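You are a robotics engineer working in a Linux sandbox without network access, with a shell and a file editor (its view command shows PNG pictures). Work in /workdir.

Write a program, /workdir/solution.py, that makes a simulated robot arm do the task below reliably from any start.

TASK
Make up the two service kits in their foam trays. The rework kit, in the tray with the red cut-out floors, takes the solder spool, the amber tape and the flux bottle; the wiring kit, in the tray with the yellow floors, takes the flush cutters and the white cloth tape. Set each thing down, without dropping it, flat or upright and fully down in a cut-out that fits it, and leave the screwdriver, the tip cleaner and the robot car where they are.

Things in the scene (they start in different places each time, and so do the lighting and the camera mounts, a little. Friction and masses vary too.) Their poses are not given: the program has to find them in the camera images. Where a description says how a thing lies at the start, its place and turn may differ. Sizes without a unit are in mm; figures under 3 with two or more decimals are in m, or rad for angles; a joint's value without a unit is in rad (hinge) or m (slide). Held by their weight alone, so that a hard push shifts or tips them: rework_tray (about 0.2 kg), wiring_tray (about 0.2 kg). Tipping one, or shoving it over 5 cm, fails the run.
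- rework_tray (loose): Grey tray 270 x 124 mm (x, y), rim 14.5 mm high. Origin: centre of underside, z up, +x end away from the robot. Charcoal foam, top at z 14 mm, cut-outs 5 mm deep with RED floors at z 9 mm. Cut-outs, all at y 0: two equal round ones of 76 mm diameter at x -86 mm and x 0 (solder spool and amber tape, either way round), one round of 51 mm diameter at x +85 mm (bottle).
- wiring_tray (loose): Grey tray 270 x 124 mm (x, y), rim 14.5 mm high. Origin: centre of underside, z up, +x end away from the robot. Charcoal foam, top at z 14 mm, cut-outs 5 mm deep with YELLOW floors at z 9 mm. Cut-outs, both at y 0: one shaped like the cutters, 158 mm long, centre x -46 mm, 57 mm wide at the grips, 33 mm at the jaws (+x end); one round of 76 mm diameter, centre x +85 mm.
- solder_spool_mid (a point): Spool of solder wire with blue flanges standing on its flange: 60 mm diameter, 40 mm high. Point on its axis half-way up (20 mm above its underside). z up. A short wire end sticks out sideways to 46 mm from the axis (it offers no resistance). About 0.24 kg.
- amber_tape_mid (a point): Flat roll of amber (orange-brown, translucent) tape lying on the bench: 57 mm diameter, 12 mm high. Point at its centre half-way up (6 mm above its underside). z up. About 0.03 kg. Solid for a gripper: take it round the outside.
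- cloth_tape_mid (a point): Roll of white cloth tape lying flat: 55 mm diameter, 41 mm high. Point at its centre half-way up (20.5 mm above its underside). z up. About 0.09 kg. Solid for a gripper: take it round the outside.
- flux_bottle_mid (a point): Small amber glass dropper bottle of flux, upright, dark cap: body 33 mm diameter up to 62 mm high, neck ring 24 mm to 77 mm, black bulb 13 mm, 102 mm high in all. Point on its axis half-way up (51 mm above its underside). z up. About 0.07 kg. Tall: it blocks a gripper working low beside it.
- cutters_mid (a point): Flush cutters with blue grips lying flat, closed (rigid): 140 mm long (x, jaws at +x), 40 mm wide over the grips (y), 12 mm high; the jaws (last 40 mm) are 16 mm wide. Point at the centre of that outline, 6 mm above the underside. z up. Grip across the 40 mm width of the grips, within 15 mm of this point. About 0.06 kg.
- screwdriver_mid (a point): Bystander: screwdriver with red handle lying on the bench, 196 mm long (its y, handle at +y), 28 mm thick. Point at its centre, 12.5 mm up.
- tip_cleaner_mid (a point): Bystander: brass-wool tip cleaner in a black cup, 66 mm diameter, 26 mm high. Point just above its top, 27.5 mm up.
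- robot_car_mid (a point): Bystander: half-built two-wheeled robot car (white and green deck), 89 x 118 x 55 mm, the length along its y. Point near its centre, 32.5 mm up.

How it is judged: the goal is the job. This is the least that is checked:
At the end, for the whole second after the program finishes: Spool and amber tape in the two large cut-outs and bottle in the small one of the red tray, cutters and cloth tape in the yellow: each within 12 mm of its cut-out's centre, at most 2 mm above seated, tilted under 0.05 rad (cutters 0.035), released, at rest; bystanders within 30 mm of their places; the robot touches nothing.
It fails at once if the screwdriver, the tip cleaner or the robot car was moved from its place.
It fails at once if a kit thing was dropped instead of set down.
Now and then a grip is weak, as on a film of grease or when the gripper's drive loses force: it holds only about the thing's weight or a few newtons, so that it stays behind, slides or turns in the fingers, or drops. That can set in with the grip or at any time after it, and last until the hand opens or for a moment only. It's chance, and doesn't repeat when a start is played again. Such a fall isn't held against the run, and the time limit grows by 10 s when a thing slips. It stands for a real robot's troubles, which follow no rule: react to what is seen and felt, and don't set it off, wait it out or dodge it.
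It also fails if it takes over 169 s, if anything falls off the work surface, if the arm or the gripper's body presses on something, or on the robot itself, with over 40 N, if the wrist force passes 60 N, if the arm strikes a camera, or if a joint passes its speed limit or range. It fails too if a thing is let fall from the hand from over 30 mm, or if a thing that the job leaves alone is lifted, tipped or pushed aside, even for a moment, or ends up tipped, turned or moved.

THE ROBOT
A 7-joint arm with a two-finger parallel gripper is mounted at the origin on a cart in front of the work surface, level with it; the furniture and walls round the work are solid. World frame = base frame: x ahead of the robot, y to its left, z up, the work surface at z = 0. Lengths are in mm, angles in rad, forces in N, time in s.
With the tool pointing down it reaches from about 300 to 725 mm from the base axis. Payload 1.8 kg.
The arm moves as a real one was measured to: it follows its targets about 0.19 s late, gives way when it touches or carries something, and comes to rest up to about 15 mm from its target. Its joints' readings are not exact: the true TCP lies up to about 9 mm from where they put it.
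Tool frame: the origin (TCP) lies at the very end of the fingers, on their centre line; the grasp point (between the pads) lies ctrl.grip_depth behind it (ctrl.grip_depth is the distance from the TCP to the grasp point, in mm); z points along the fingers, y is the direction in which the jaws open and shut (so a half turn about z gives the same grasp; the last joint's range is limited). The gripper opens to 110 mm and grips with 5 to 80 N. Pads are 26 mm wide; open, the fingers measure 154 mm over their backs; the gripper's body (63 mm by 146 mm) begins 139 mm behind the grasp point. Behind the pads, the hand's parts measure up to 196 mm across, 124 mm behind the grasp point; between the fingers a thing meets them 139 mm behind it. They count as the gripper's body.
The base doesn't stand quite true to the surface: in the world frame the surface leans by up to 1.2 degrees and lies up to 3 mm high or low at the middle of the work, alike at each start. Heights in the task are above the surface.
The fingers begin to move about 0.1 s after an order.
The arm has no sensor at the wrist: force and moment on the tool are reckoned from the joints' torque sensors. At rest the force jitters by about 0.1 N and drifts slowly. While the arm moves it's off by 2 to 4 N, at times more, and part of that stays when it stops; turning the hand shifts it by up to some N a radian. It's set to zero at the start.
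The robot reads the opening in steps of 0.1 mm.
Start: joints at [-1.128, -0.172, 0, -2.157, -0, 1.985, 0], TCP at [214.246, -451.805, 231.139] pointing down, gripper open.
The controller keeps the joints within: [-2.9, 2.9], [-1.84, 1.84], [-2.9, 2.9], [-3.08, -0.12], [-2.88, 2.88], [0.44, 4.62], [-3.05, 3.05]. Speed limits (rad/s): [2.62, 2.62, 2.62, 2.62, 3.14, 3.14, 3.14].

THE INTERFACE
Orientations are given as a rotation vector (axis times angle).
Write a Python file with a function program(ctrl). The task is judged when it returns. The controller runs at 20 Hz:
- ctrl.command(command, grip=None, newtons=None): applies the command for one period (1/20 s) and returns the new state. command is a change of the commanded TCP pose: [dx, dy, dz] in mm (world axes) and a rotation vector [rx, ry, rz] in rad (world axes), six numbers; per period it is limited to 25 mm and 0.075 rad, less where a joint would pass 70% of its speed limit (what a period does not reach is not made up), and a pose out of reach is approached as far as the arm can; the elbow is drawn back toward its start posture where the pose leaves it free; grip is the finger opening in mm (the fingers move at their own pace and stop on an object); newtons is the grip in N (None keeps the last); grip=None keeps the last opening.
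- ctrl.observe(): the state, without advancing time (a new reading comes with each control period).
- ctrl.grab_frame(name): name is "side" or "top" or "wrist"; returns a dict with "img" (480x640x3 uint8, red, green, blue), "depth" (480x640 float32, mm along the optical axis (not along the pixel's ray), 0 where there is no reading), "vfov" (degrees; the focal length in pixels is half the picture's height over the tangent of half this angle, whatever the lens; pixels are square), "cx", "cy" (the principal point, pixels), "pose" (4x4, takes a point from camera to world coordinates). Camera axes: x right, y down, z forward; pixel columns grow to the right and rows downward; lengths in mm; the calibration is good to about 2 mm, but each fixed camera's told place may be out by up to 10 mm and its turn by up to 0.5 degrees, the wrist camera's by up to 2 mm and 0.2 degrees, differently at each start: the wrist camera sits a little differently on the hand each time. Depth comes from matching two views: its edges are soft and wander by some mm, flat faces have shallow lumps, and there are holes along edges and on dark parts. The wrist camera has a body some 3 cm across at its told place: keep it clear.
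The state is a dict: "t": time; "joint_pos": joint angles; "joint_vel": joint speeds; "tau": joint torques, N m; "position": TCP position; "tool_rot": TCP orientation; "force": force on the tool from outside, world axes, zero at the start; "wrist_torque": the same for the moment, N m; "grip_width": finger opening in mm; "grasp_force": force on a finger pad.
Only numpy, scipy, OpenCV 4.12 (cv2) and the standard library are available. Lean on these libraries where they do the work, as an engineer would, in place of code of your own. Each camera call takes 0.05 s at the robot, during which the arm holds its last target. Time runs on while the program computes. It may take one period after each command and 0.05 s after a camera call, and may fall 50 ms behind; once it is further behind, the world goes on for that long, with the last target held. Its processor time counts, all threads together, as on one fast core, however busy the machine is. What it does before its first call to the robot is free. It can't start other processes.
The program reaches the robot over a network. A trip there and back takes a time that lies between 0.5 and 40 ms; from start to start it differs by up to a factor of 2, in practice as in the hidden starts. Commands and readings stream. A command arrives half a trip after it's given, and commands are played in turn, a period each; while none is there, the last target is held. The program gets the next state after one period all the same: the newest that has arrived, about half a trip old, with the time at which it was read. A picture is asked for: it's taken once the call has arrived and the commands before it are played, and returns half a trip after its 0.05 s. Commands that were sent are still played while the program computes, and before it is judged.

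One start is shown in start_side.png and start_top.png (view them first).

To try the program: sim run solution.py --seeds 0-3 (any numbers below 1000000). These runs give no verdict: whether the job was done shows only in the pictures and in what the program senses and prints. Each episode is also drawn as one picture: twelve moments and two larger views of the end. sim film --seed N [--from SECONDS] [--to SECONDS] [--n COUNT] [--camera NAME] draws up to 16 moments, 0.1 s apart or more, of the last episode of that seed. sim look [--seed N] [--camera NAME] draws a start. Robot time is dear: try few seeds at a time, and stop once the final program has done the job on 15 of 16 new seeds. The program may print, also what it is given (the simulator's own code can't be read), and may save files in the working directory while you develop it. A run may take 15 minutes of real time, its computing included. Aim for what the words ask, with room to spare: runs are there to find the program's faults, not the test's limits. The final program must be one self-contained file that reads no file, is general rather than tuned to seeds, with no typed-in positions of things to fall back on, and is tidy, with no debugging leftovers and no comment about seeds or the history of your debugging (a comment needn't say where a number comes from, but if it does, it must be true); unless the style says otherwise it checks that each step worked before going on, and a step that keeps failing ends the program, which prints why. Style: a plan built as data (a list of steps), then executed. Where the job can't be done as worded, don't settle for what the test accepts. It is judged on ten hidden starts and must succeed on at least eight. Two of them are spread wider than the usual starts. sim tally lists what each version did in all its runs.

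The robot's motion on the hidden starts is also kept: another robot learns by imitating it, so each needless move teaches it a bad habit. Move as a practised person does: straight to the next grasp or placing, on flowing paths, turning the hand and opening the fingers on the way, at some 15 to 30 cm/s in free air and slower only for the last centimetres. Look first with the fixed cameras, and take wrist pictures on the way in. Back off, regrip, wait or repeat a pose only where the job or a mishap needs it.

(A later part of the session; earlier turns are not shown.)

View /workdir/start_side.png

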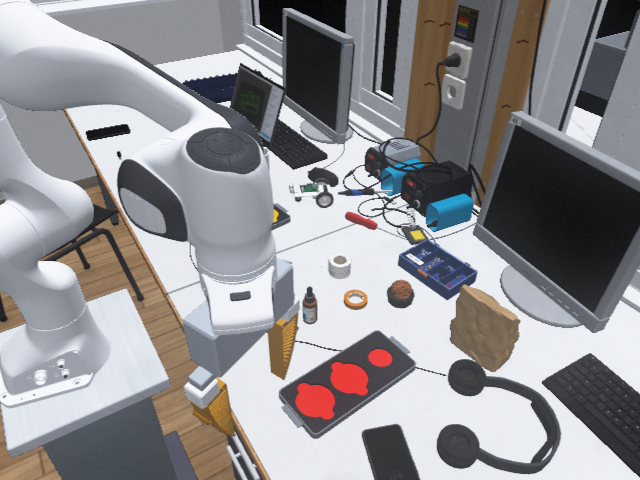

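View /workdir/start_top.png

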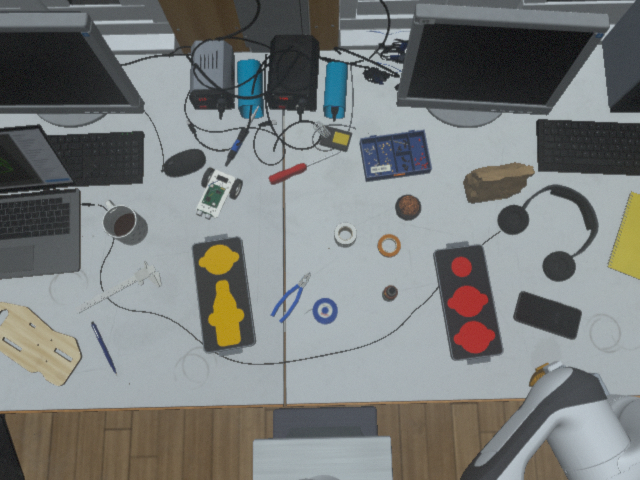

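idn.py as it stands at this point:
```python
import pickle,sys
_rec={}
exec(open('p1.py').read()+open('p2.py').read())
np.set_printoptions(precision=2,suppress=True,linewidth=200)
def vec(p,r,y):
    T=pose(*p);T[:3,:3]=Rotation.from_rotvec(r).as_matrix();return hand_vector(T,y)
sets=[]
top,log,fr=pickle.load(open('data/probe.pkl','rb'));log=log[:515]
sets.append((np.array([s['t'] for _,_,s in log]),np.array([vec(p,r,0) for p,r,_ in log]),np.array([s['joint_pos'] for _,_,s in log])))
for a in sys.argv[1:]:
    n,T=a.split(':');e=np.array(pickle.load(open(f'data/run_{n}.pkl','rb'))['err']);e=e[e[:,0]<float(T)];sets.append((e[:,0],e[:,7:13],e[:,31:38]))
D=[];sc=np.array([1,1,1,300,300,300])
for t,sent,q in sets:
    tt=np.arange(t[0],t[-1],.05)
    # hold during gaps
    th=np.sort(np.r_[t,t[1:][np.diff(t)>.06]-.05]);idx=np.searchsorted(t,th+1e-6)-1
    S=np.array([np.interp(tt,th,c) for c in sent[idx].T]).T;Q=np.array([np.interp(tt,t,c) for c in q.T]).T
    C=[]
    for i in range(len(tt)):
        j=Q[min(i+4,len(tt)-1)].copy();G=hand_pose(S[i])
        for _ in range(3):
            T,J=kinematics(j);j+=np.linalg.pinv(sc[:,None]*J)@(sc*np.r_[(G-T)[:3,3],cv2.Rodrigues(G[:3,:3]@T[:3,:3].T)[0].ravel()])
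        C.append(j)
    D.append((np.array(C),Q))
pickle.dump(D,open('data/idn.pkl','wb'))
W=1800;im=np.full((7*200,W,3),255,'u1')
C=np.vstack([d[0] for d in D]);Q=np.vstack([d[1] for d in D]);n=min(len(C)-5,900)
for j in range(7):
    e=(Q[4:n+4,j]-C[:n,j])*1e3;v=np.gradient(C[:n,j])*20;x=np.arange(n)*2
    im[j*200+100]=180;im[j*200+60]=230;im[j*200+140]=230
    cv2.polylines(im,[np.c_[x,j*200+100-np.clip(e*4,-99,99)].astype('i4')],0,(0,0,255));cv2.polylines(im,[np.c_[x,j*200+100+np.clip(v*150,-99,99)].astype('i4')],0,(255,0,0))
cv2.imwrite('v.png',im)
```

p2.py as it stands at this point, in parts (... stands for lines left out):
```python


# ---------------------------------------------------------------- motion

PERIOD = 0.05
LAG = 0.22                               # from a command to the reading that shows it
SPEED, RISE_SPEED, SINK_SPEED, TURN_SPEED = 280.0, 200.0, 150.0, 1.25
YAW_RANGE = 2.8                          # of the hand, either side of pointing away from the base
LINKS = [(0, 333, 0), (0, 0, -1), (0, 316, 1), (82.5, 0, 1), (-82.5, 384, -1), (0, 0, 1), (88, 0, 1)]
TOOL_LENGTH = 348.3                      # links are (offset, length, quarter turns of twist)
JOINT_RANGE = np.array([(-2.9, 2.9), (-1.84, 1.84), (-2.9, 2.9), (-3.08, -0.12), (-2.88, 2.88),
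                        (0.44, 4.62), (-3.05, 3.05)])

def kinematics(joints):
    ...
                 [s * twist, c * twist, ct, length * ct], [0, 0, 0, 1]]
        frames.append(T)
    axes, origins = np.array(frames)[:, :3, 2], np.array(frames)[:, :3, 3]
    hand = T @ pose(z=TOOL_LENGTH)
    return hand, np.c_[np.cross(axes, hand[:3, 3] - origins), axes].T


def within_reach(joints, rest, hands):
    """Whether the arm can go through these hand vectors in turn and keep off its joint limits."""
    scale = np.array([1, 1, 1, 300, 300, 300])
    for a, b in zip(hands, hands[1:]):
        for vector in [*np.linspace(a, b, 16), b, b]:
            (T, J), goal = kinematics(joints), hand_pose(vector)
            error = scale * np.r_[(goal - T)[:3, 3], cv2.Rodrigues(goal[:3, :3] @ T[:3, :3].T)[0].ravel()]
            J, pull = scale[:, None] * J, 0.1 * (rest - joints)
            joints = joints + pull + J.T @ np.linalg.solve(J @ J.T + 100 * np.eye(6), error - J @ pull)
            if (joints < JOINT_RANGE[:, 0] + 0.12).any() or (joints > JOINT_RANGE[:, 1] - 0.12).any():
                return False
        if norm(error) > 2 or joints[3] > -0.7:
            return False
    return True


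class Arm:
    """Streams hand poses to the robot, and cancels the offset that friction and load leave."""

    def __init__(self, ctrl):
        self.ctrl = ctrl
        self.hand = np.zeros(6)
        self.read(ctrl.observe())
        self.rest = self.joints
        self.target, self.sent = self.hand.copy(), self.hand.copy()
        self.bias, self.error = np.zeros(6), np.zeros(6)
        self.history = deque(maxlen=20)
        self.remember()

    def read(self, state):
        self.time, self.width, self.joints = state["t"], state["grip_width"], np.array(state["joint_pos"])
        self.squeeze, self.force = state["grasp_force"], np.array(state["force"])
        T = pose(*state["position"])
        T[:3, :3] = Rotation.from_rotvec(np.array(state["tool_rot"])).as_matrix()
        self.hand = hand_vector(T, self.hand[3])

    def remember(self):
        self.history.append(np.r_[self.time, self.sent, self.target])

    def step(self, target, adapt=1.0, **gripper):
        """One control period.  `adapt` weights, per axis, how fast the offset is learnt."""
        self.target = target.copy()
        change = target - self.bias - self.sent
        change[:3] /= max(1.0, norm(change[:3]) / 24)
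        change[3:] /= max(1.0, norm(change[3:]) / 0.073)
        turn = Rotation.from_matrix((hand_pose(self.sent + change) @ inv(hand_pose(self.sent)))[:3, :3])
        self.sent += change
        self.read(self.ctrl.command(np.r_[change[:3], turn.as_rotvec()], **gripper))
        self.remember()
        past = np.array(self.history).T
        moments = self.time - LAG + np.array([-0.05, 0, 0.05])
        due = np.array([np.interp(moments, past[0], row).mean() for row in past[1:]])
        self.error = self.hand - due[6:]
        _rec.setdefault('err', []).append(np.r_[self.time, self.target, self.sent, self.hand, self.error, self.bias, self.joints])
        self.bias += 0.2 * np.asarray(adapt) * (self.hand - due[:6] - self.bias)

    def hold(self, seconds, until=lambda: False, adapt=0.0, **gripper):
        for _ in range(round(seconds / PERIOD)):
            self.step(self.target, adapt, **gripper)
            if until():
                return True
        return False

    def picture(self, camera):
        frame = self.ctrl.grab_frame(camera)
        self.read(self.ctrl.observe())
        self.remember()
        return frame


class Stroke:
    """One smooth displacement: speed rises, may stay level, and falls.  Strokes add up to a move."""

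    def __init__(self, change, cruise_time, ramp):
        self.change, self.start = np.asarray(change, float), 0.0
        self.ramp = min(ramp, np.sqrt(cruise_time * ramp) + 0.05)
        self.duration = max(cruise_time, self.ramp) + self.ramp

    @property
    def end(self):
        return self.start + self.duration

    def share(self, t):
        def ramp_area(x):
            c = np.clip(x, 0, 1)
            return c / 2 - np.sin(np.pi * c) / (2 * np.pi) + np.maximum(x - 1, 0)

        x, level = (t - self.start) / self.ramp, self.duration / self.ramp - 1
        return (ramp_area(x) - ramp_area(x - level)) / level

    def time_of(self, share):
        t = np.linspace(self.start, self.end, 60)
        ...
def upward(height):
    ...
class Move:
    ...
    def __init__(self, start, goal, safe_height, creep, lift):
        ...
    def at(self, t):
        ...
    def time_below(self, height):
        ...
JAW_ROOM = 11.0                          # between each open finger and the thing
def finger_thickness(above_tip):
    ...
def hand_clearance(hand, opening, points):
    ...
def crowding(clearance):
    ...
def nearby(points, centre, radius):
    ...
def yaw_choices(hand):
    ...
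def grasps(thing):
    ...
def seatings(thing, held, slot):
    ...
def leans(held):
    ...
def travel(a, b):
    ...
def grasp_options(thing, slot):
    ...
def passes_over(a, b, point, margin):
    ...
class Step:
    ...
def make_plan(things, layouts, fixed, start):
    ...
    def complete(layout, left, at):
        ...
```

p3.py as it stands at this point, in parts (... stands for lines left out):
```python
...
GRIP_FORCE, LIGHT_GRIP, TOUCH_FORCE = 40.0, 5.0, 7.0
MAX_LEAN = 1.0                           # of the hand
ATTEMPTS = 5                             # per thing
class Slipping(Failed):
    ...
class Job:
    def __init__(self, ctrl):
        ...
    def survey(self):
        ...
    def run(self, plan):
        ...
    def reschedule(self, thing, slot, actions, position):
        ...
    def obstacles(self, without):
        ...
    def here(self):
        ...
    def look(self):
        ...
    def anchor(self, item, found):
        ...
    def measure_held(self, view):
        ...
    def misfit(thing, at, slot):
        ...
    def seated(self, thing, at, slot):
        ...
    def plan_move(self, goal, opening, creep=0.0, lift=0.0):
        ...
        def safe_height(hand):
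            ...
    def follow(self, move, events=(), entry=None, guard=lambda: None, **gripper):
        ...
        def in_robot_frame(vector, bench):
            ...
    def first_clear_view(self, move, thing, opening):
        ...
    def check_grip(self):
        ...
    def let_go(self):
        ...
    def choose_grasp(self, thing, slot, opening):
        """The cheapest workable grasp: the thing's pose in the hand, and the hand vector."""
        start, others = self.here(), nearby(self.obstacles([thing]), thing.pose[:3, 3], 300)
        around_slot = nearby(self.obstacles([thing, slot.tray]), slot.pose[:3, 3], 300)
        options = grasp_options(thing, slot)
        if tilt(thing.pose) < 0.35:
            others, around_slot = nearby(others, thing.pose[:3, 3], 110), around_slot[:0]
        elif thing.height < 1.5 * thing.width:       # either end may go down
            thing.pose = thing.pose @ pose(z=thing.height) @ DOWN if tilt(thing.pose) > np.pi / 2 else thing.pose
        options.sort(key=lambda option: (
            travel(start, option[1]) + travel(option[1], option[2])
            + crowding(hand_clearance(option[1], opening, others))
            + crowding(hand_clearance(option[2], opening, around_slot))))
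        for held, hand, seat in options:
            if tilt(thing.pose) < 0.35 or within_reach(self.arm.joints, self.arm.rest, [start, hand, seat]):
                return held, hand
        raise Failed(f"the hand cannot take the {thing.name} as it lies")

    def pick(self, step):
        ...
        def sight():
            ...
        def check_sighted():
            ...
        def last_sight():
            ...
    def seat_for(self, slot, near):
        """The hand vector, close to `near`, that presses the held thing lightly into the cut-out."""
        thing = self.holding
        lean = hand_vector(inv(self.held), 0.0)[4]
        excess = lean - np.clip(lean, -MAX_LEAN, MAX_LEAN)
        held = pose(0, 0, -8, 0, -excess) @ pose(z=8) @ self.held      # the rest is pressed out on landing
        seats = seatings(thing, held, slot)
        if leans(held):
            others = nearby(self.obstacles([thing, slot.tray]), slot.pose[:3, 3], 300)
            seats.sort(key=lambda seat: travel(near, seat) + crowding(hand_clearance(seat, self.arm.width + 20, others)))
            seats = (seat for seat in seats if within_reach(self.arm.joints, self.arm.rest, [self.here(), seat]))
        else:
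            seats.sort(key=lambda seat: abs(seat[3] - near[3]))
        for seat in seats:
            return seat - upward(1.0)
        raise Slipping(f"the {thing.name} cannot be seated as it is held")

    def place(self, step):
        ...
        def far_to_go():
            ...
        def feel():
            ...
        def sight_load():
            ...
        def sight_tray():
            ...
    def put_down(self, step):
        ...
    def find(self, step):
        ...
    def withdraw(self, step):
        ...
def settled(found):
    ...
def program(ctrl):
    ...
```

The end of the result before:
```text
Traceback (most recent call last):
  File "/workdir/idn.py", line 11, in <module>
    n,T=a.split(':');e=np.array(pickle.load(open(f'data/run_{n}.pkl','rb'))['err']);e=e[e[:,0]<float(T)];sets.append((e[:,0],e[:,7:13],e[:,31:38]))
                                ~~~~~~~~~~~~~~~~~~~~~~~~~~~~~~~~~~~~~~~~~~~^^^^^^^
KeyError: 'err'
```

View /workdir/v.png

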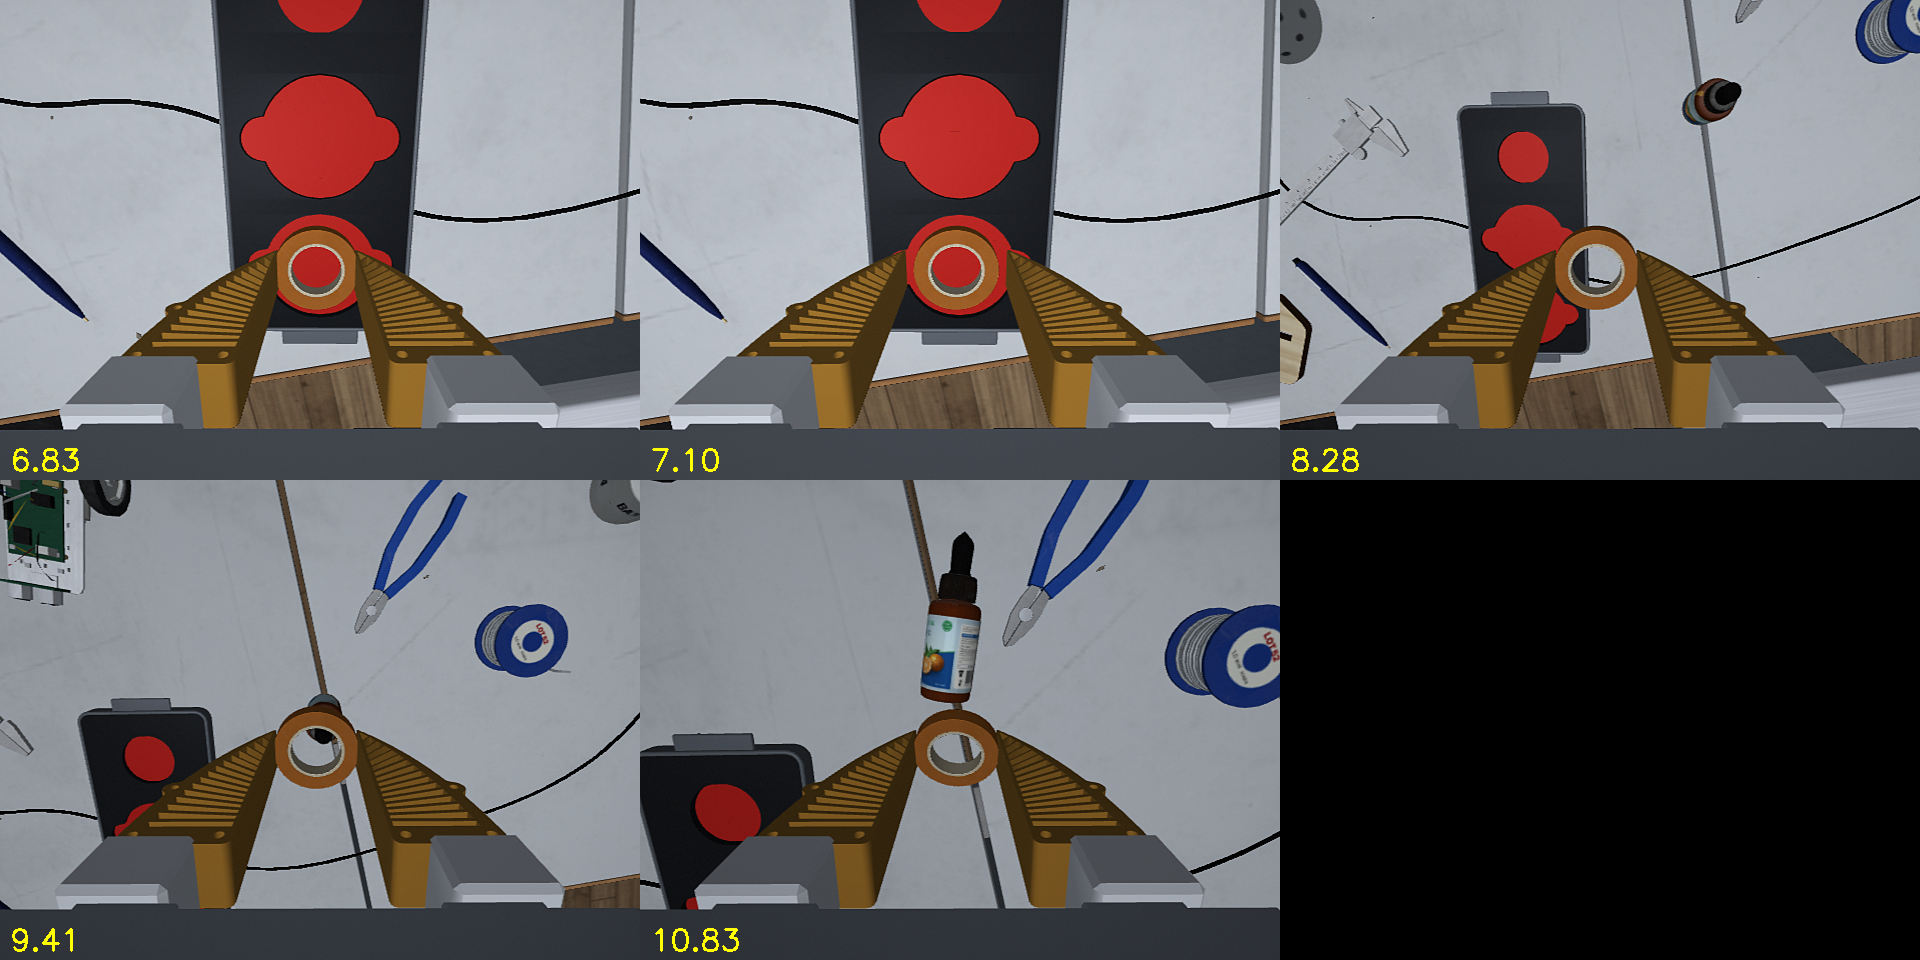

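```bash
cd /workdir; python3 idn.py 1322:11.5
```

View /workdir/v.png

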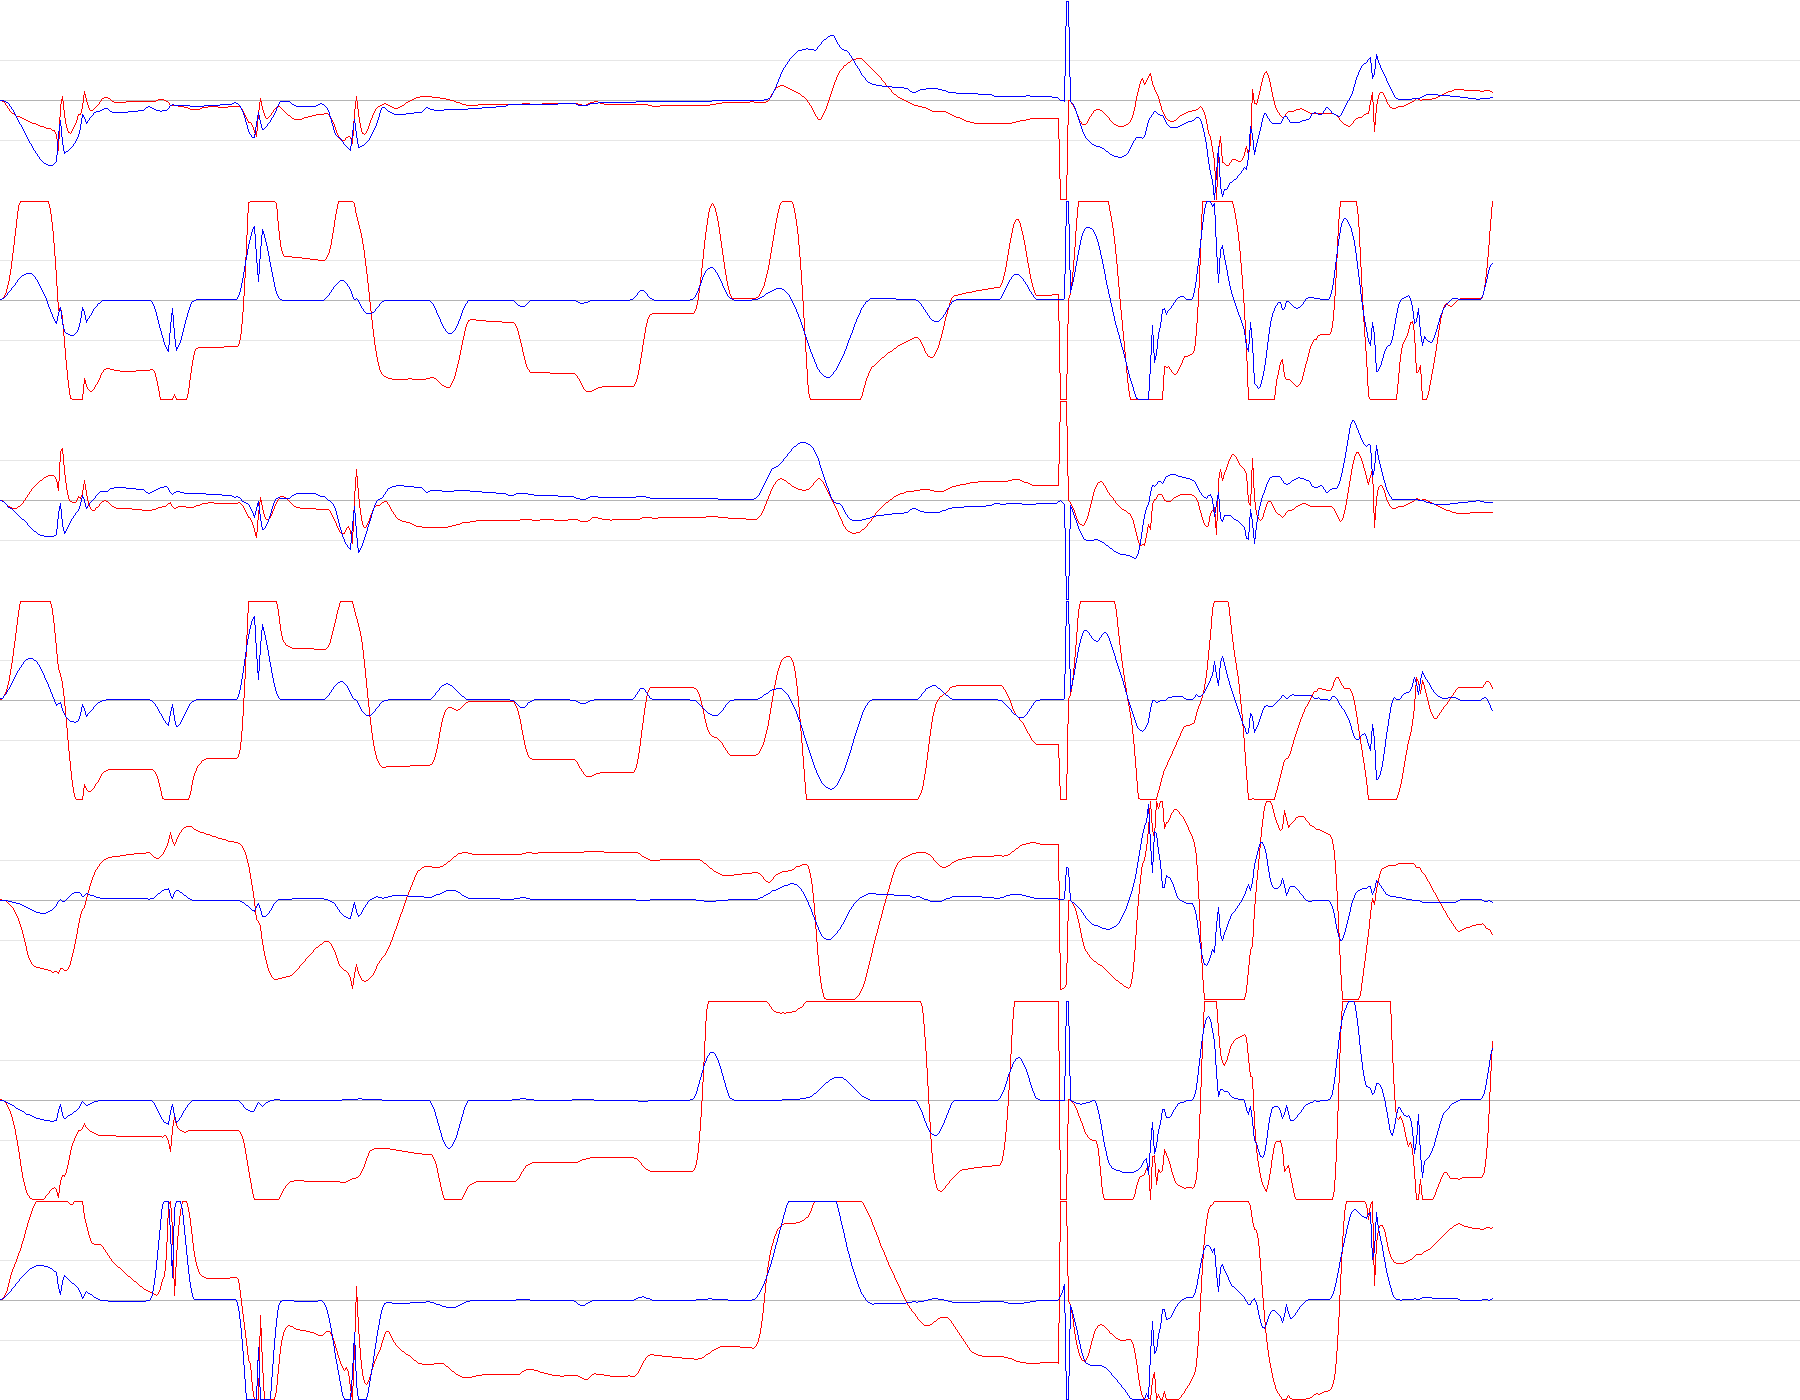

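```bash
cd /workdir; cat > idn2.py <<'E'
import pickle,sys
_rec={}
exec(open('p1.py').read()+open('p2.py').read())
np.set_printoptions(precision=3,suppress=True,linewidth=200)
from scipy.ndimage import gaussian_filter1d as gf
D=pickle.load(open('data/idn.pkl','rb'))
Js=[];E=[];V=[];A=[];VC=[];starts=[]
for C,Q in D:
    n=len(C)-6;Qs=(Q[4:n+4]*.6+Q[5:n+5]*.4);Cs=gf(C,1.0,axis=0)[:n]
    J=np.array([kinematics(q)[1] for q in Qs]);J[:,:3]/=1000
    starts.append(sum(len(j) for j in Js));Js.append(J);E.append(np.einsum('nij,nj->ni',J,Qs-Cs))
    v=np.gradient(gf(Qs,.7,axis=0),axis=0)*20;V.append(v);A.append(np.gradient(gf(v,1,axis=0),axis=0)*20)
J=np.vstack(Js);E=np.vstack(E);V=np.vstack(V);A=np.vstack(A);W=np.array([1e3]*3+[150,150,50])
def fric(w,V):
    h=np.zeros(7);H=[]
    for i,v in enumerate(V):
        if i in starts:h=np.zeros(7)
        h=h+(np.sign(v)-h)*(1-np.exp(-abs(v)*.05/w));H.append(h)
    return np.array(H)
def model(p,full=False,acc=True):
    Kq=np.array([40,30,50,25,35,25,10.]);Kx=np.exp(p[[0,0,0,1,1,1]]);H=fric(np.exp(p[2]),V)
    G=-J@np.linalg.inv(np.diag(Kq)+np.einsum('nji,j,njk->nik',J,Kx,J))
    xv=np.einsum('nij,nj->ni',J,V);xa=np.einsum('nij,nj->ni',J,A)
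    F=[G*H[:,None],G*V[:,None],xv[...,None]]+([xa[...,None]] if acc else [])
    F=np.concatenate(F,-1)*W[:,None];y=(E*W).ravel();F=F.reshape(len(y),-1)
    c=np.linalg.lstsq(np.vstack([F,3*np.eye(F.shape[1])]),np.r_[y,np.zeros(F.shape[1])],rcond=None)[0];r=y-F@c
    return (c,r.reshape(-1,6)) if full else r
print('raw',(E*W).std(0))
for acc in(False,True):
    p=least_squares(model,np.log([400,15,.002]),kwargs=dict(acc=acc),diff_step=1e-3).x;c,r=model(p,True,acc);print(np.exp(p),c,r.std(0))
im=np.full((900,1800,3),255,'u1');x=np.arange(len(r))*2
for j in range(3):
    im[j*300+150]=180;im[j*300+100]=230;im[j*300+200]=230
    cv2.polylines(im,[np.c_[x,j*300+150-E[:,j]*1e4].astype('i4')],0,(0,0,255));cv2.polylines(im,[np.c_[x,j*300+150-r[:,j]*10].astype('i4')],0,(255,0,0))
cv2.imwrite('v.png',im)
E
python3 idn2.py
```

View /workdir/v.png

```text
raw [4.677 3.595 2.966 1.376 1.898 0.539]
[36.157  0.     0.001] [0.205 0.055 0.111 0.162 0.353 0.654 0.116 2.533 3.806 2.065 3.472 2.775 1.777 0.537 0.057] [2.005 1.992 1.976 0.753 0.881 0.336]
[39.346  0.     0.002] [ 0.227  0.053  0.149  0.17   0.371  0.669  0.115  2.924  4.077  2.157  3.746  2.442  1.806  0.586  0.062 -0.003] [2.064 1.995 1.804 0.76  0.852 0.361]
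```

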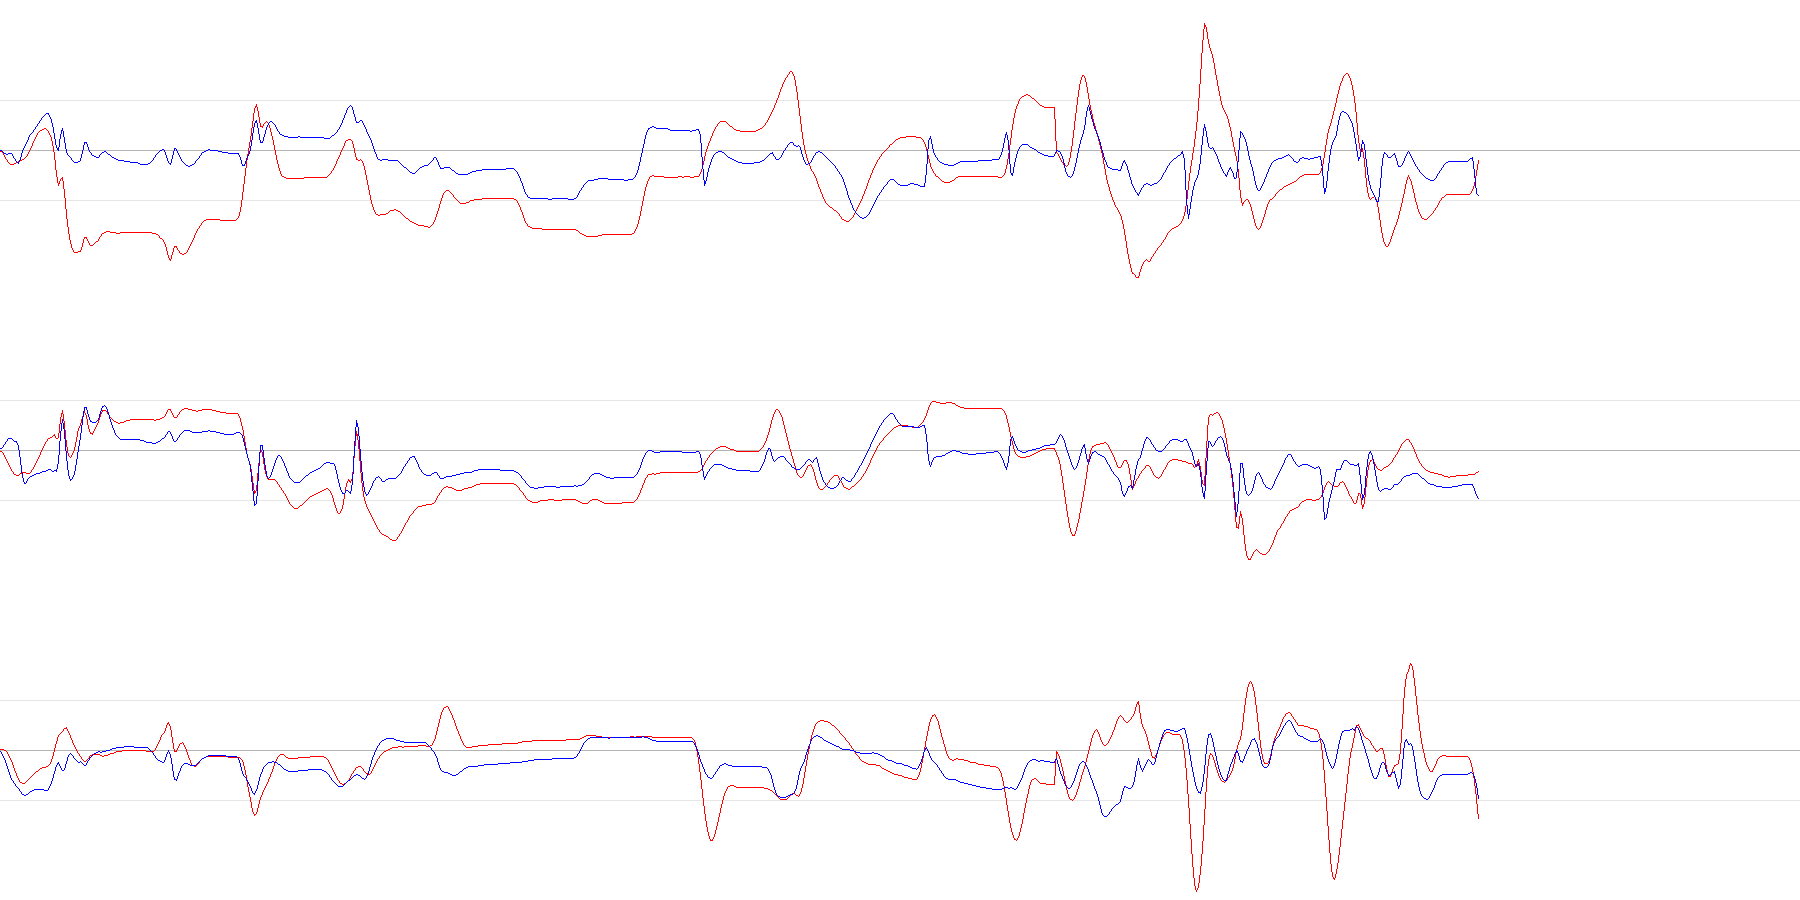

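```bash
cd /workdir; cat > idn3.py <<'E'
import pickle,sys
_rec={}
exec(open('p1.py').read()+open('p2.py').read())
np.set_printoptions(precision=3,suppress=True,linewidth=200)
from scipy.ndimage import gaussian_filter1d as gf
D=pickle.load(open('data/idn.pkl','rb'))
W=np.array([1e3]*3+[150,150,50])
seqs=[]
for C,Q in D:
    C=C[:-6];Q=Q[:-6]
    J=np.array([kinematics(q)[1] for q in Q]);J[:,:3]/=1000
    Z=np.array([kinematics(q)[0][:3,2] for q in Q])
    seqs.append((C,Q,J,Z))
Kq=np.array([40,30,50,25,35,25,10.]);Dq=np.array([4,6,5,5,3,2,1.])
def sim(P):
    # P: batch of parameter vectors
    B=len(P);out=[]
    kx=np.exp(P[:,[0,0,0,1,1,1]]);dx=np.exp(P[:,[2,2,2,3,3,3]]);L=P[:,4];d=P[:,5];w=np.exp(P[:,6:7]);c=np.abs(P[:,7:14]);dq=Dq*np.exp(P[:,14:21]);m=np.exp(P[:,21]);g=P[:,22]
    for C,Q,J,Z in seqs:
        q=np.tile(Q[0],(B,1));v=np.zeros((B,7));h=np.zeros((B,7));R=[]
        for i in range(len(C)):
            Jf=np.tile(J[i],(B,1,1));Jf[:,:3]+=np.cross(J[i,3:].T,-Z[i]).T*L[:,None,None]
            K=np.diag(Kq)+np.einsum('bji,bj,bjk->bik',Jf,kx,Jf);Dm=dq[:,None]*np.eye(7)+np.einsum('bji,bj,bjk->bik',Jf,dx,Jf)
            Jm=J[i].copy();Jm[:3]+=np.cross(J[i,3:].T,-Z[i]).T*.33
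            M=m[:,None,None]*(Jm[:3].T@Jm[:3]+.03*np.eye(7))
            for sub in(.5,1):
                x=np.clip(i-1+sub-d,0,len(C)-1.001);k=x.astype(int);f=(x-k)[:,None];qc=C[k]*(1-f)+C[k+1]*f;dt=.025
                kf=c/w*np.clip(1-h*np.tanh(v/.002),0,2)
                A=M/dt+Dm+K*dt+kf[:,None]*np.eye(7)*dt
                v=np.linalg.solve(A,(np.einsum('bij,bj->bi',K,qc-q)-c*h+np.einsum('bij,bj->bi',M,v)/dt+g[:,None]*J[i,2])[...,None])[...,0]
                q=q+v*dt;h=h+(np.sign(v)-h)*(1-np.exp(-abs(v)*dt/w))
            R.append((q-Q[i])@J[i].T*W)
        out.append(np.stack(R,1))
    return np.concatenate(out,1)
p=np.r_[np.log([600,15,40,2]),.24,1.5,np.log(.002),[.5,.8,.5,.8,.5,.6,.2],np.zeros(7),np.log(5),0];p0=p.copy()
f=lambda p:np.r_[sim(p[None])[0].ravel(),(p-p0)*1]
def jac(p):
    r=sim(np.vstack([p,p+np.eye(len(p))*.005])).reshape(len(p)+1,-1);return np.vstack([((r[1:]-r[0])/.005).T,np.eye(len(p))])
p=least_squares(f,p,jac,max_nfev=40,loss='soft_l1').x;r=sim(p[None])[0]
print(np.exp(p[:4]),p[4:6],np.exp(p[6]),'fric',p[7:14],'damp',Dq*np.exp(p[14:21]),np.exp(p[21]),p[22],r.std(0));np.save('data/p.npy',p)
E
time python3 idn3.py
```

```text
[512.844  20.071  38.276   2.293] [0.251 2.135] 0.0005935451568760257 fric [1.696 1.025 0.921 0.962 0.681 0.842 0.395] damp [6.294 7.119 4.19  5.021 3.578 1.65  1.103] 7.697983183765794 -1.261745693767125 [0.824 1.133 0.884 0.388 0.424 0.258]

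real	0m6.512s
user	0m10.005s
sys	0m0.096s
```

```bash
cd /workdir; python3 - <<'E'
s=open('p2.py').read()
a=s.index("class Arm:");b=s.index("    def hold(")
s=s[:a]+'''class Arm:
    """Streams hand poses to the robot.

    The arm hangs on springs at its joints and its flange, so drag, inertia and friction hold it
    off its target.  Their effect is predicted and commanded ahead; what is left is learnt.
    """
    JOINT_SPRINGS = np.diag([40.0, 30, 50, 25, 35, 25, 10])       # SI units from here on
    JOINT_DRAG = np.diag([6.3, 7.1, 4.2, 5.0, 3.6, 1.65, 1.1])
    FLANGE_SPRINGS, FLANGE_DRAG = np.repeat([510.0, 20], 3), np.repeat([38.0, 2.3], 3)
    FRICTION = np.array([1.5, 1.0, 0.9, 0.95, 0.7, 0.85, 0.4])
    MASS, FLANGE, ELBOW_RETURN = 6.0, 0.25, 0.4
    DELAY = 0.11

    def __init__(self, ctrl):
        self.ctrl = ctrl
        self.hand = np.zeros(6)
        self.read(ctrl.observe())
        self.rest = self.joints
        self.target, self.sent = self.hand.copy(), self.hand.copy()
        self.eased = np.array([self.hand, self.hand])
        self.velocity, self.bias, self.error = np.zeros((3, 6))
        self.sliding = np.zeros(7)
        self.history = deque([np.r_[self.time, self.hand]], maxlen=12)

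    def read(self, state):
        self.time, self.width, self.joints = state["t"], state["grip_width"], np.array(state["joint_pos"])
        self.squeeze, self.force = state["grasp_force"], np.array(state["force"])
        T = pose(*state["position"])
        T[:3, :3] = Rotation.from_rotvec(np.array(state["tool_rot"])).as_matrix()
        self.hand = hand_vector(T, self.hand[3])

    def lead(self, velocity, acceleration, dt):
        """How far ahead of the hand its command must be, for it to move like this."""
        T, J = kinematics(self.joints)
        J[:3] /= 1000
        flange = J.copy()
        flange[:3] -= self.FLANGE * np.cross(J[3:].T, T[:3, 2]).T
        twist = np.diag([1e-3, 1e-3, 1e-3, 0, 0, 0])                # from a change of the hand vector
        twist[3:, 3:] = np.c_[(0, 0, 1), pose(yaw=self.hand[3])[:3, 1], T[:3, 0]]
        inverse = np.linalg.pinv(J)
        elbow = self.ELBOW_RETURN * (np.eye(7) - inverse @ J) @ (self.rest - self.joints)
        rates = inverse @ twist @ velocity + elbow
        self.sliding += (np.sign(rates) - self.sliding) * (1 - np.exp(-abs(rates) * dt / TUNE['w']))
        torque = (self.FRICTION * self.sliding + (self.JOINT_DRAG + flange.T * self.FLANGE_DRAG @ flange) @ rates
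                  + self.MASS * flange[:3].T @ acceleration[:3] / 1000)
        springs = self.JOINT_SPRINGS + flange.T * self.FLANGE_SPRINGS @ flange
        return np.linalg.solve(twist, J @ np.linalg.solve(springs, torque))

    def step(self, target, adapt=1.0, dt=PERIOD, **gripper):
        """One control period, standing for `dt` of the motion.  `adapt` weights the learning per axis."""
        self.target, before, share = target.copy(), self.eased[1].copy(), 1 - np.exp(-dt / TUNE['tau'])
        self.eased[0] += share * (target - self.eased[0])
        self.eased[1] += share * (self.eased[0] - self.eased[1])
        velocity = (self.eased[1] - before) / dt
        lead = self.lead(velocity, (velocity - self.velocity) / dt, dt)
        self.velocity = velocity
        change = self.eased[1] + lead - self.bias - self.sent
        change[:3] /= max(1.0, norm(change[:3]) / 24.5)
        change[3:] /= max(1.0, norm(change[3:]) / 0.073)
        turn = Rotation.from_matrix((hand_pose(self.sent + change) @ inv(hand_pose(self.sent)))[:3, :3])
        self.sent += change
        self.read(self.ctrl.command(np.r_[change[:3], turn.as_rotvec()], **gripper))
        self.history.append(np.r_[self.history[-1][0] + dt, self.eased[1]])
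        past = np.array(self.history).T
        self.error = self.hand - [np.interp(past[0, -1] - self.DELAY, past[0], row) for row in past[1:]]
        calm = 1 / (1 + (norm(velocity[:3]) / TUNE['calm']) ** 2)             # at speed, errors are mostly of timing
        self.bias += TUNE['g'] * calm * np.asarray(adapt) * self.error
        _rec.setdefault('err', []).append(np.r_[self.time, self.target, self.sent, self.hand, self.error, self.bias, self.joints])

'''+s[b:]
s=s.replace('''        self.read(self.ctrl.observe())
        self.remember()
''','''        self.read(self.ctrl.observe())
''')
s=s.replace("PERIOD = 0.05\n","PERIOD = 0.05\nTUNE=dict(w=.003,tau=.06,g=.12,calm=150)\n")
open('p2.py','w').write(s)
E
cat > fake.py <<'E'
import pickle,sys
_rec={}
exec(open('p1.py').read()+open('p2.py').read())
np.set_printoptions(precision=2,suppress=True,linewidth=200)
D=pickle.load(open('data/idn.pkl','rb'));rest=D[0][1][0];y=[];x=[]
for C,Q in D:
    for i in range(5,len(Q)-10):
        n=np.linalg.svd(kinematics(Q[i])[1]*np.array([1e-3]*3+[1]*3)[:,None])[2][-1];y.append(n@(Q[i+5]-Q[i+3])*10);x.append(n@(rest-Q[i]))
x=np.array(x);y=np.array(y);KN=x@y/(x@x)
P=np.load('data/p.npy');Kq=np.array([40,30,50,25,35,25,10.]);Dq=np.array([4,6,5,5,3,2,1.])
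class Fake:
    def __init__(s,fs=1,dd=0):
        s.q=rest.copy();s.qc=rest.copy();s.T=kinematics(rest)[0];s.v=np.zeros(7);s.h=np.zeros(7);s.t=0;s.H=[np.r_[-1,rest],np.r_[0,rest]];s.fs=fs;s.dd=dd
    def adv(s,T):
        s.H.append(np.r_[s.t+T,s.qc]);H=np.array(s.H[-10:]).T
        for _ in range(2):
            dt=T/2;s.t+=dt;qc=np.array([np.interp(s.t-P[5]*.05-s.dd,H[0],r) for r in H[1:]])
            X,J=kinematics(s.q);J[:3]/=1e3;Jf=J.copy();Jf[:3]-=np.cross(J[3:].T,X[:3,2]).T*P[4];Jm=J[:3]-np.cross(J[3:].T,X[:3,2]).T*.33
            K=np.diag(Kq)+Jf.T*np.exp(P[[0,0,0,1,1,1]])@Jf;Dm=np.diag(Dq*np.exp(P[14:21]))+Jf.T*np.exp(P[[2,2,2,3,3,3]])@Jf;M=np.exp(P[21])*(Jm.T@Jm+.03*np.eye(7))
            c=abs(P[7:14])*s.fs;w=np.exp(P[6]);kf=c/w*np.clip(1-s.h*np.tanh(s.v/.002),0,2)
            s.v=np.linalg.solve(M/dt+Dm+K*dt+np.diag(kf)*dt,K@(qc-s.q)-c*s.h+M@s.v/dt+P[22]*J[2]);s.q=s.q+s.v*dt;s.h+=(np.sign(s.v)-s.h)*(1-np.exp(-abs(s.v)*dt/w))
    def observe(s):
        X=kinematics(s.q)[0];return dict(t=s.t,grip_width=50,joint_pos=s.q,grasp_force=0,force=np.zeros(3),position=X[:3,3],tool_rot=Rotation.from_matrix(X[:3,:3]).as_rotvec())
    def command(s,c,**k):
        s.T[:3,3]+=c[:3];s.T[:3,:3]=Rotation.from_rotvec(c[3:]).as_matrix()@s.T[:3,:3]
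        for k in range(3):
            X,J=kinematics(s.qc);J[:3]/=1e3;I=np.linalg.pinv(J);s.qc=s.qc+I@np.r_[(s.T-X)[:3,3]/1e3,Rotation.from_matrix(s.T[:3,:3]@X[:3,:3].T).as_rotvec()]+(k==0)*KN*.05*(np.eye(7)-I@J)@(rest-s.qc)
        s.adv(.05);return s.observe()
    def grab_frame(s,n):s.adv(.072)
def trial(fs=1,dd=0):
    a=Arm(Fake(fs,dd));res=[]
    for g in ([450,-25,3,-1,0,0],[320,300,12,-.2,0,0],[500,90,14,0,0,0],[490,270,23,-.2,0,0],[610,0,3,2.4,0,0],[480,-330,12,.1,0,0],[630,-200,9,.1,0,0],[610,-320,18,.1,0,0],[400,-100,9,.5,0,0],[400,280,18,-.2,0,0]):
        g=np.array(g,float);m=Move(a.target.copy(),g,lambda h:g[2]+26,9,0);t=0;ev=[m.across.end-.5,m.across.end+.05];cu=0;L=[];s0=a.hand.copy()
        while t<m.duration+.15:
            due=bool(ev) and t+.05>=ev[0];dt=.05+cu+.035*due;cu=.035*due;t+=dt;a.step(m.at(t),1,dt);L.append(a.hand.copy())
            if due:a.picture('w');ev.pop(0)
        L=np.array(L);low=(L[:,2]<g[2]+12)&(np.arange(len(L))>len(L)/2);up=(L[:,2]<s0[2]+10)&(np.arange(len(L))<len(L)/3)
        res.append([norm((L-g)[low,:2],axis=1).max(),norm((L-g)[-1,:2]),abs(L[-1,2]-g[2]),1e3*norm((L-g)[-1,4:]),norm((L-s0)[up,:2],axis=1).max(),np.sqrt((np.diff(L[:,:3],3,axis=0)**2).mean())])
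        a.hold(.3)
    res=np.array(res)[1:];return np.r_[res.mean(0),res.max(0)]
if __name__=='__main__':
  print(KN,np.corrcoef(x,y)[0,1]);base=dict(TUNE)
  for k,v in [('g',.12),('g',0),('g',.06),('g',.2),('w',.001),('w',.008),('tau',.04),('tau',.09),('calm',60),('calm',1000)]:
    TUNE.update(base);TUNE[k]=v;print(k,v,trial(),trial(1.3,.01)[:3])
E
python3 fake.py
```

```text
-0.017626749233426046 -0.09951750855948525
g 0.12 [ 4.33  2.49  1.18  5.52  3.92  4.34  6.27  5.43  2.65 11.86  7.59  5.63] [5.3  3.2  1.84]
g 0 [ 5.36  4.16  1.46  9.48  4.17  4.34 10.75  8.22  2.9  25.75 11.42  5.58] [7.04 5.47 1.84]
g 0.06 [ 4.1   2.36  1.46  6.23  4.27  4.34  5.79  3.73  3.67 12.29 11.47  5.6 ] [4.81 3.28 2.13]
g 0.2 [ 5.57  3.48  0.84  7.26  5.52  4.36 10.01 10.01  2.03 25.9  16.    5.65] [6.18 4.06 1.59]
w 0.001 [ 4.28  2.44  1.18  5.29  3.99  4.35  7.04  5.8   2.68 10.95  8.28  5.6 ] [5.21 3.13 1.77]
w 0.008 [ 4.44  2.75  1.34  6.32  4.82  4.35  5.82  5.7   3.54 13.31  7.93  5.71] [5.69 3.87 1.9 ]
tau 0.04 [ 4.1   2.48  0.93  5.53  4.52  4.39  6.15  5.92  1.74 10.86  8.13  5.52] [5.03 2.94 1.33]
tau 0.09 [ 4.45  2.43  2.02  6.21  4.44  4.25  7.62  4.5   4.83 12.82 12.13  5.62] [5.2  3.48 2.61]
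calm 60 [ 4.    2.34  1.45  4.44  4.66  4.35  7.76  3.4   3.52  9.54 11.25  5.67] [5.04 3.35 1.78]
calm 1000 [ 5.3   3.28  0.99  7.07  4.3   4.3   8.28  8.28  2.73 16.61  8.2   5.48] [6.41 3.68 1.56]
```

```bash
cd /workdir; cat > nul.py <<'E'
import pickle,sys
_rec={}
exec(open('p1.py').read()+open('p2.py').read())
np.set_printoptions(precision=3,suppress=True,linewidth=200)
D=pickle.load(open('data/idn.pkl','rb'));rest=D[0][1][0];y=[];x=[];V=[]
for C,Q in D:
    for i in range(5,len(Q)-10):
        n=np.linalg.svd(kinematics(Q[i])[1]*np.array([1e-3]*3+[1]*3)[:,None])[2][-1];n*=np.sign(n[2]);v=(Q[i+2]-Q[i-2])*5;y.append(n@v);x.append(np.r_[n*(rest-Q[i-3])]);V.append(n*v)
x=np.array(x);y=np.array(y)
c=np.linalg.lstsq(x,y,rcond=None)[0];print(c,y.std(),(y-x@c).std())
c=np.linalg.lstsq(x[:,2:3],y,rcond=None)[0];print(c,y.std(),(y-x[:,2:3]@c).std())
print(np.c_[y,x[:,2]][::20].T)
E
python3 nul.py
```

```text
[ 0.004  1.328  0.604 -9.681 -0.163  0.008 -0.016] 0.09965177186364357 0.02745084981860821
[0.641] 0.09965177186364357 0.029574353813884197
[[ 0.003 -0.073 -0.098 -0.118 -0.072 -0.058 -0.041 -0.014 -0.041 -0.12  -0.138 -0.108 -0.075 -0.052 -0.036 -0.027 -0.02  -0.012 -0.007 -0.043  0.109  0.151  0.145  0.105  0.069  0.043  0.024 -0.136
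  -0.142 -0.191 -0.215 -0.204 -0.139 -0.215  0.032  0.034  0.016]
 [-0.    -0.065 -0.194 -0.181 -0.133 -0.095 -0.071 -0.115 -0.093 -0.168 -0.212 -0.158 -0.122 -0.091 -0.066 -0.054 -0.041 -0.031 -0.025 -0.021  0.117  0.294  0.218  0.154  0.099  0.07  -0.    -0.129
  -0.371 -0.287 -0.266 -0.362 -0.264 -0.186  0.057  0.061  0.046]]
```

```bash
cd /workdir; python3 - <<'E'
s=open('p2.py').read()
s=s.replace("elbow = self.ELBOW_RETURN * (np.eye(7) - inverse @ J) @ (self.rest - self.joints)","elbow = -self.ELBOW_RETURN * (np.eye(7) - inverse @ J)[:, 2] * self.joints[2]")
s=s.replace("= 6.0, 0.25, 0.4","= 6.0, 0.25, 0.64").replace("        self.rest = self.joints\n","")
s=s.replace("def within_reach(joints, rest, hands)","def within_reach(joints, hands)").replace("0.1 * (rest - joints)","-0.1 * joints * np.eye(7)[2]")
s=s.replace("self.history = deque([np.r_[self.time, self.hand]], maxlen=12)","self.history = deque([np.r_[self.time, self.hand, self.bias]], maxlen=12)")
s=s.replace("+ dt, self.eased[1]])","+ dt, self.eased[1], self.bias])")
s=s.replace('''        self.error = self.hand - [np.interp(past[0, -1] - self.DELAY, past[0], row) for row in past[1:]]
''','''        self.error = self.hand - [np.interp(past[0, -1] - self.DELAY, past[0], row) for row in past[1:7]]
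        in_effect = [np.interp(past[0, -1] - TUNE['bl'], past[0], row) for row in past[7:]]
''').replace("np.asarray(adapt) * self.error","np.asarray(adapt) * (self.error + in_effect - self.bias)").replace("g=.12,calm=150","g=.2,calm=80,bl=.22")
open('p2.py','w').write(s)
s=open('p3.py').read().replace("self.arm.joints, self.arm.rest,","self.arm.joints,");open('p3.py','w').write(s)
s=open('fake.py').read().replace("KN=x@y/(x@x)","KN=.64").replace("@(rest-s.qc)","@(-s.qc*np.eye(7)[2])").replace("[('g',.12),('g',0),('g',.06),('g',.2),","[('g',.2),('g',0),('g',.1),('g',.35),('bl',.15),('bl',.3),").replace("('calm',60),('calm',1000)","('calm',40),('calm',200)")
open('fake.py','w').write(s)
E
python3 fake.py
```

```text
0.64 -0.09951750855948525
g 0.2 [ 3.01  2.02  0.6   4.85  2.38  4.21  4.33  3.54  1.46 11.39  8.08  5.16] [3.75 2.54 0.45]
g 0 [2.28 1.47 2.03 3.66 1.94 4.22 4.15 3.82 2.43 7.7  7.49 5.3 ] [3.85 2.32 0.93]
g 0.1 [2.88 2.08 0.4  3.66 2.25 4.22 4.61 3.69 0.91 9.34 8.03 5.24] [3.09 2.23 0.42]
g 0.35 [ 3.23  2.12  0.79  5.61  1.97  4.22  3.75  3.17  1.66 11.67  4.43  5.17] [3.9  2.51 0.56]
bl 0.15 [ 3.05  2.05  0.67  5.16  2.31  4.22  4.3   3.47  1.67 11.65  7.94  5.16] [3.93 2.57 0.47]
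bl 0.3 [ 2.98  2.03  0.54  4.59  2.43  4.22  4.3   3.61  1.27 11.1   8.18  5.17] [3.65 2.49 0.45]
w 0.001 [2.29 1.34 0.55 4.83 2.52 4.24 3.15 3.07 1.17 9.5  8.97 5.15] [3.29 2.1  0.33]
w 0.008 [ 4.13  2.94  0.57  4.92  2.9   4.22  6.67  4.2   1.81  9.87 10.76  5.38] [4.61 3.08 0.5 ]
tau 0.04 [ 2.87  1.66  0.74  5.06  2.05  4.31  4.03  3.2   1.39 11.76  6.21  5.27] [3.49 2.36 0.43]
tau 0.09 [ 3.08  2.35  0.63  4.53  2.83  4.11  4.29  3.93  1.32  9.61 12.88  4.99] [3.76 2.53 0.68]
calm 40 [ 3.14  1.99  0.5   3.77  2.43  4.22  5.3   3.35  0.95 10.17  7.94  5.24] [3.63 2.44 0.49]
calm 200 [ 3.56  2.52  1.03  5.96  2.02  4.22  4.52  3.63  2.11 13.33  4.5   5.18] [4.23 3.01 0.7 ]
```

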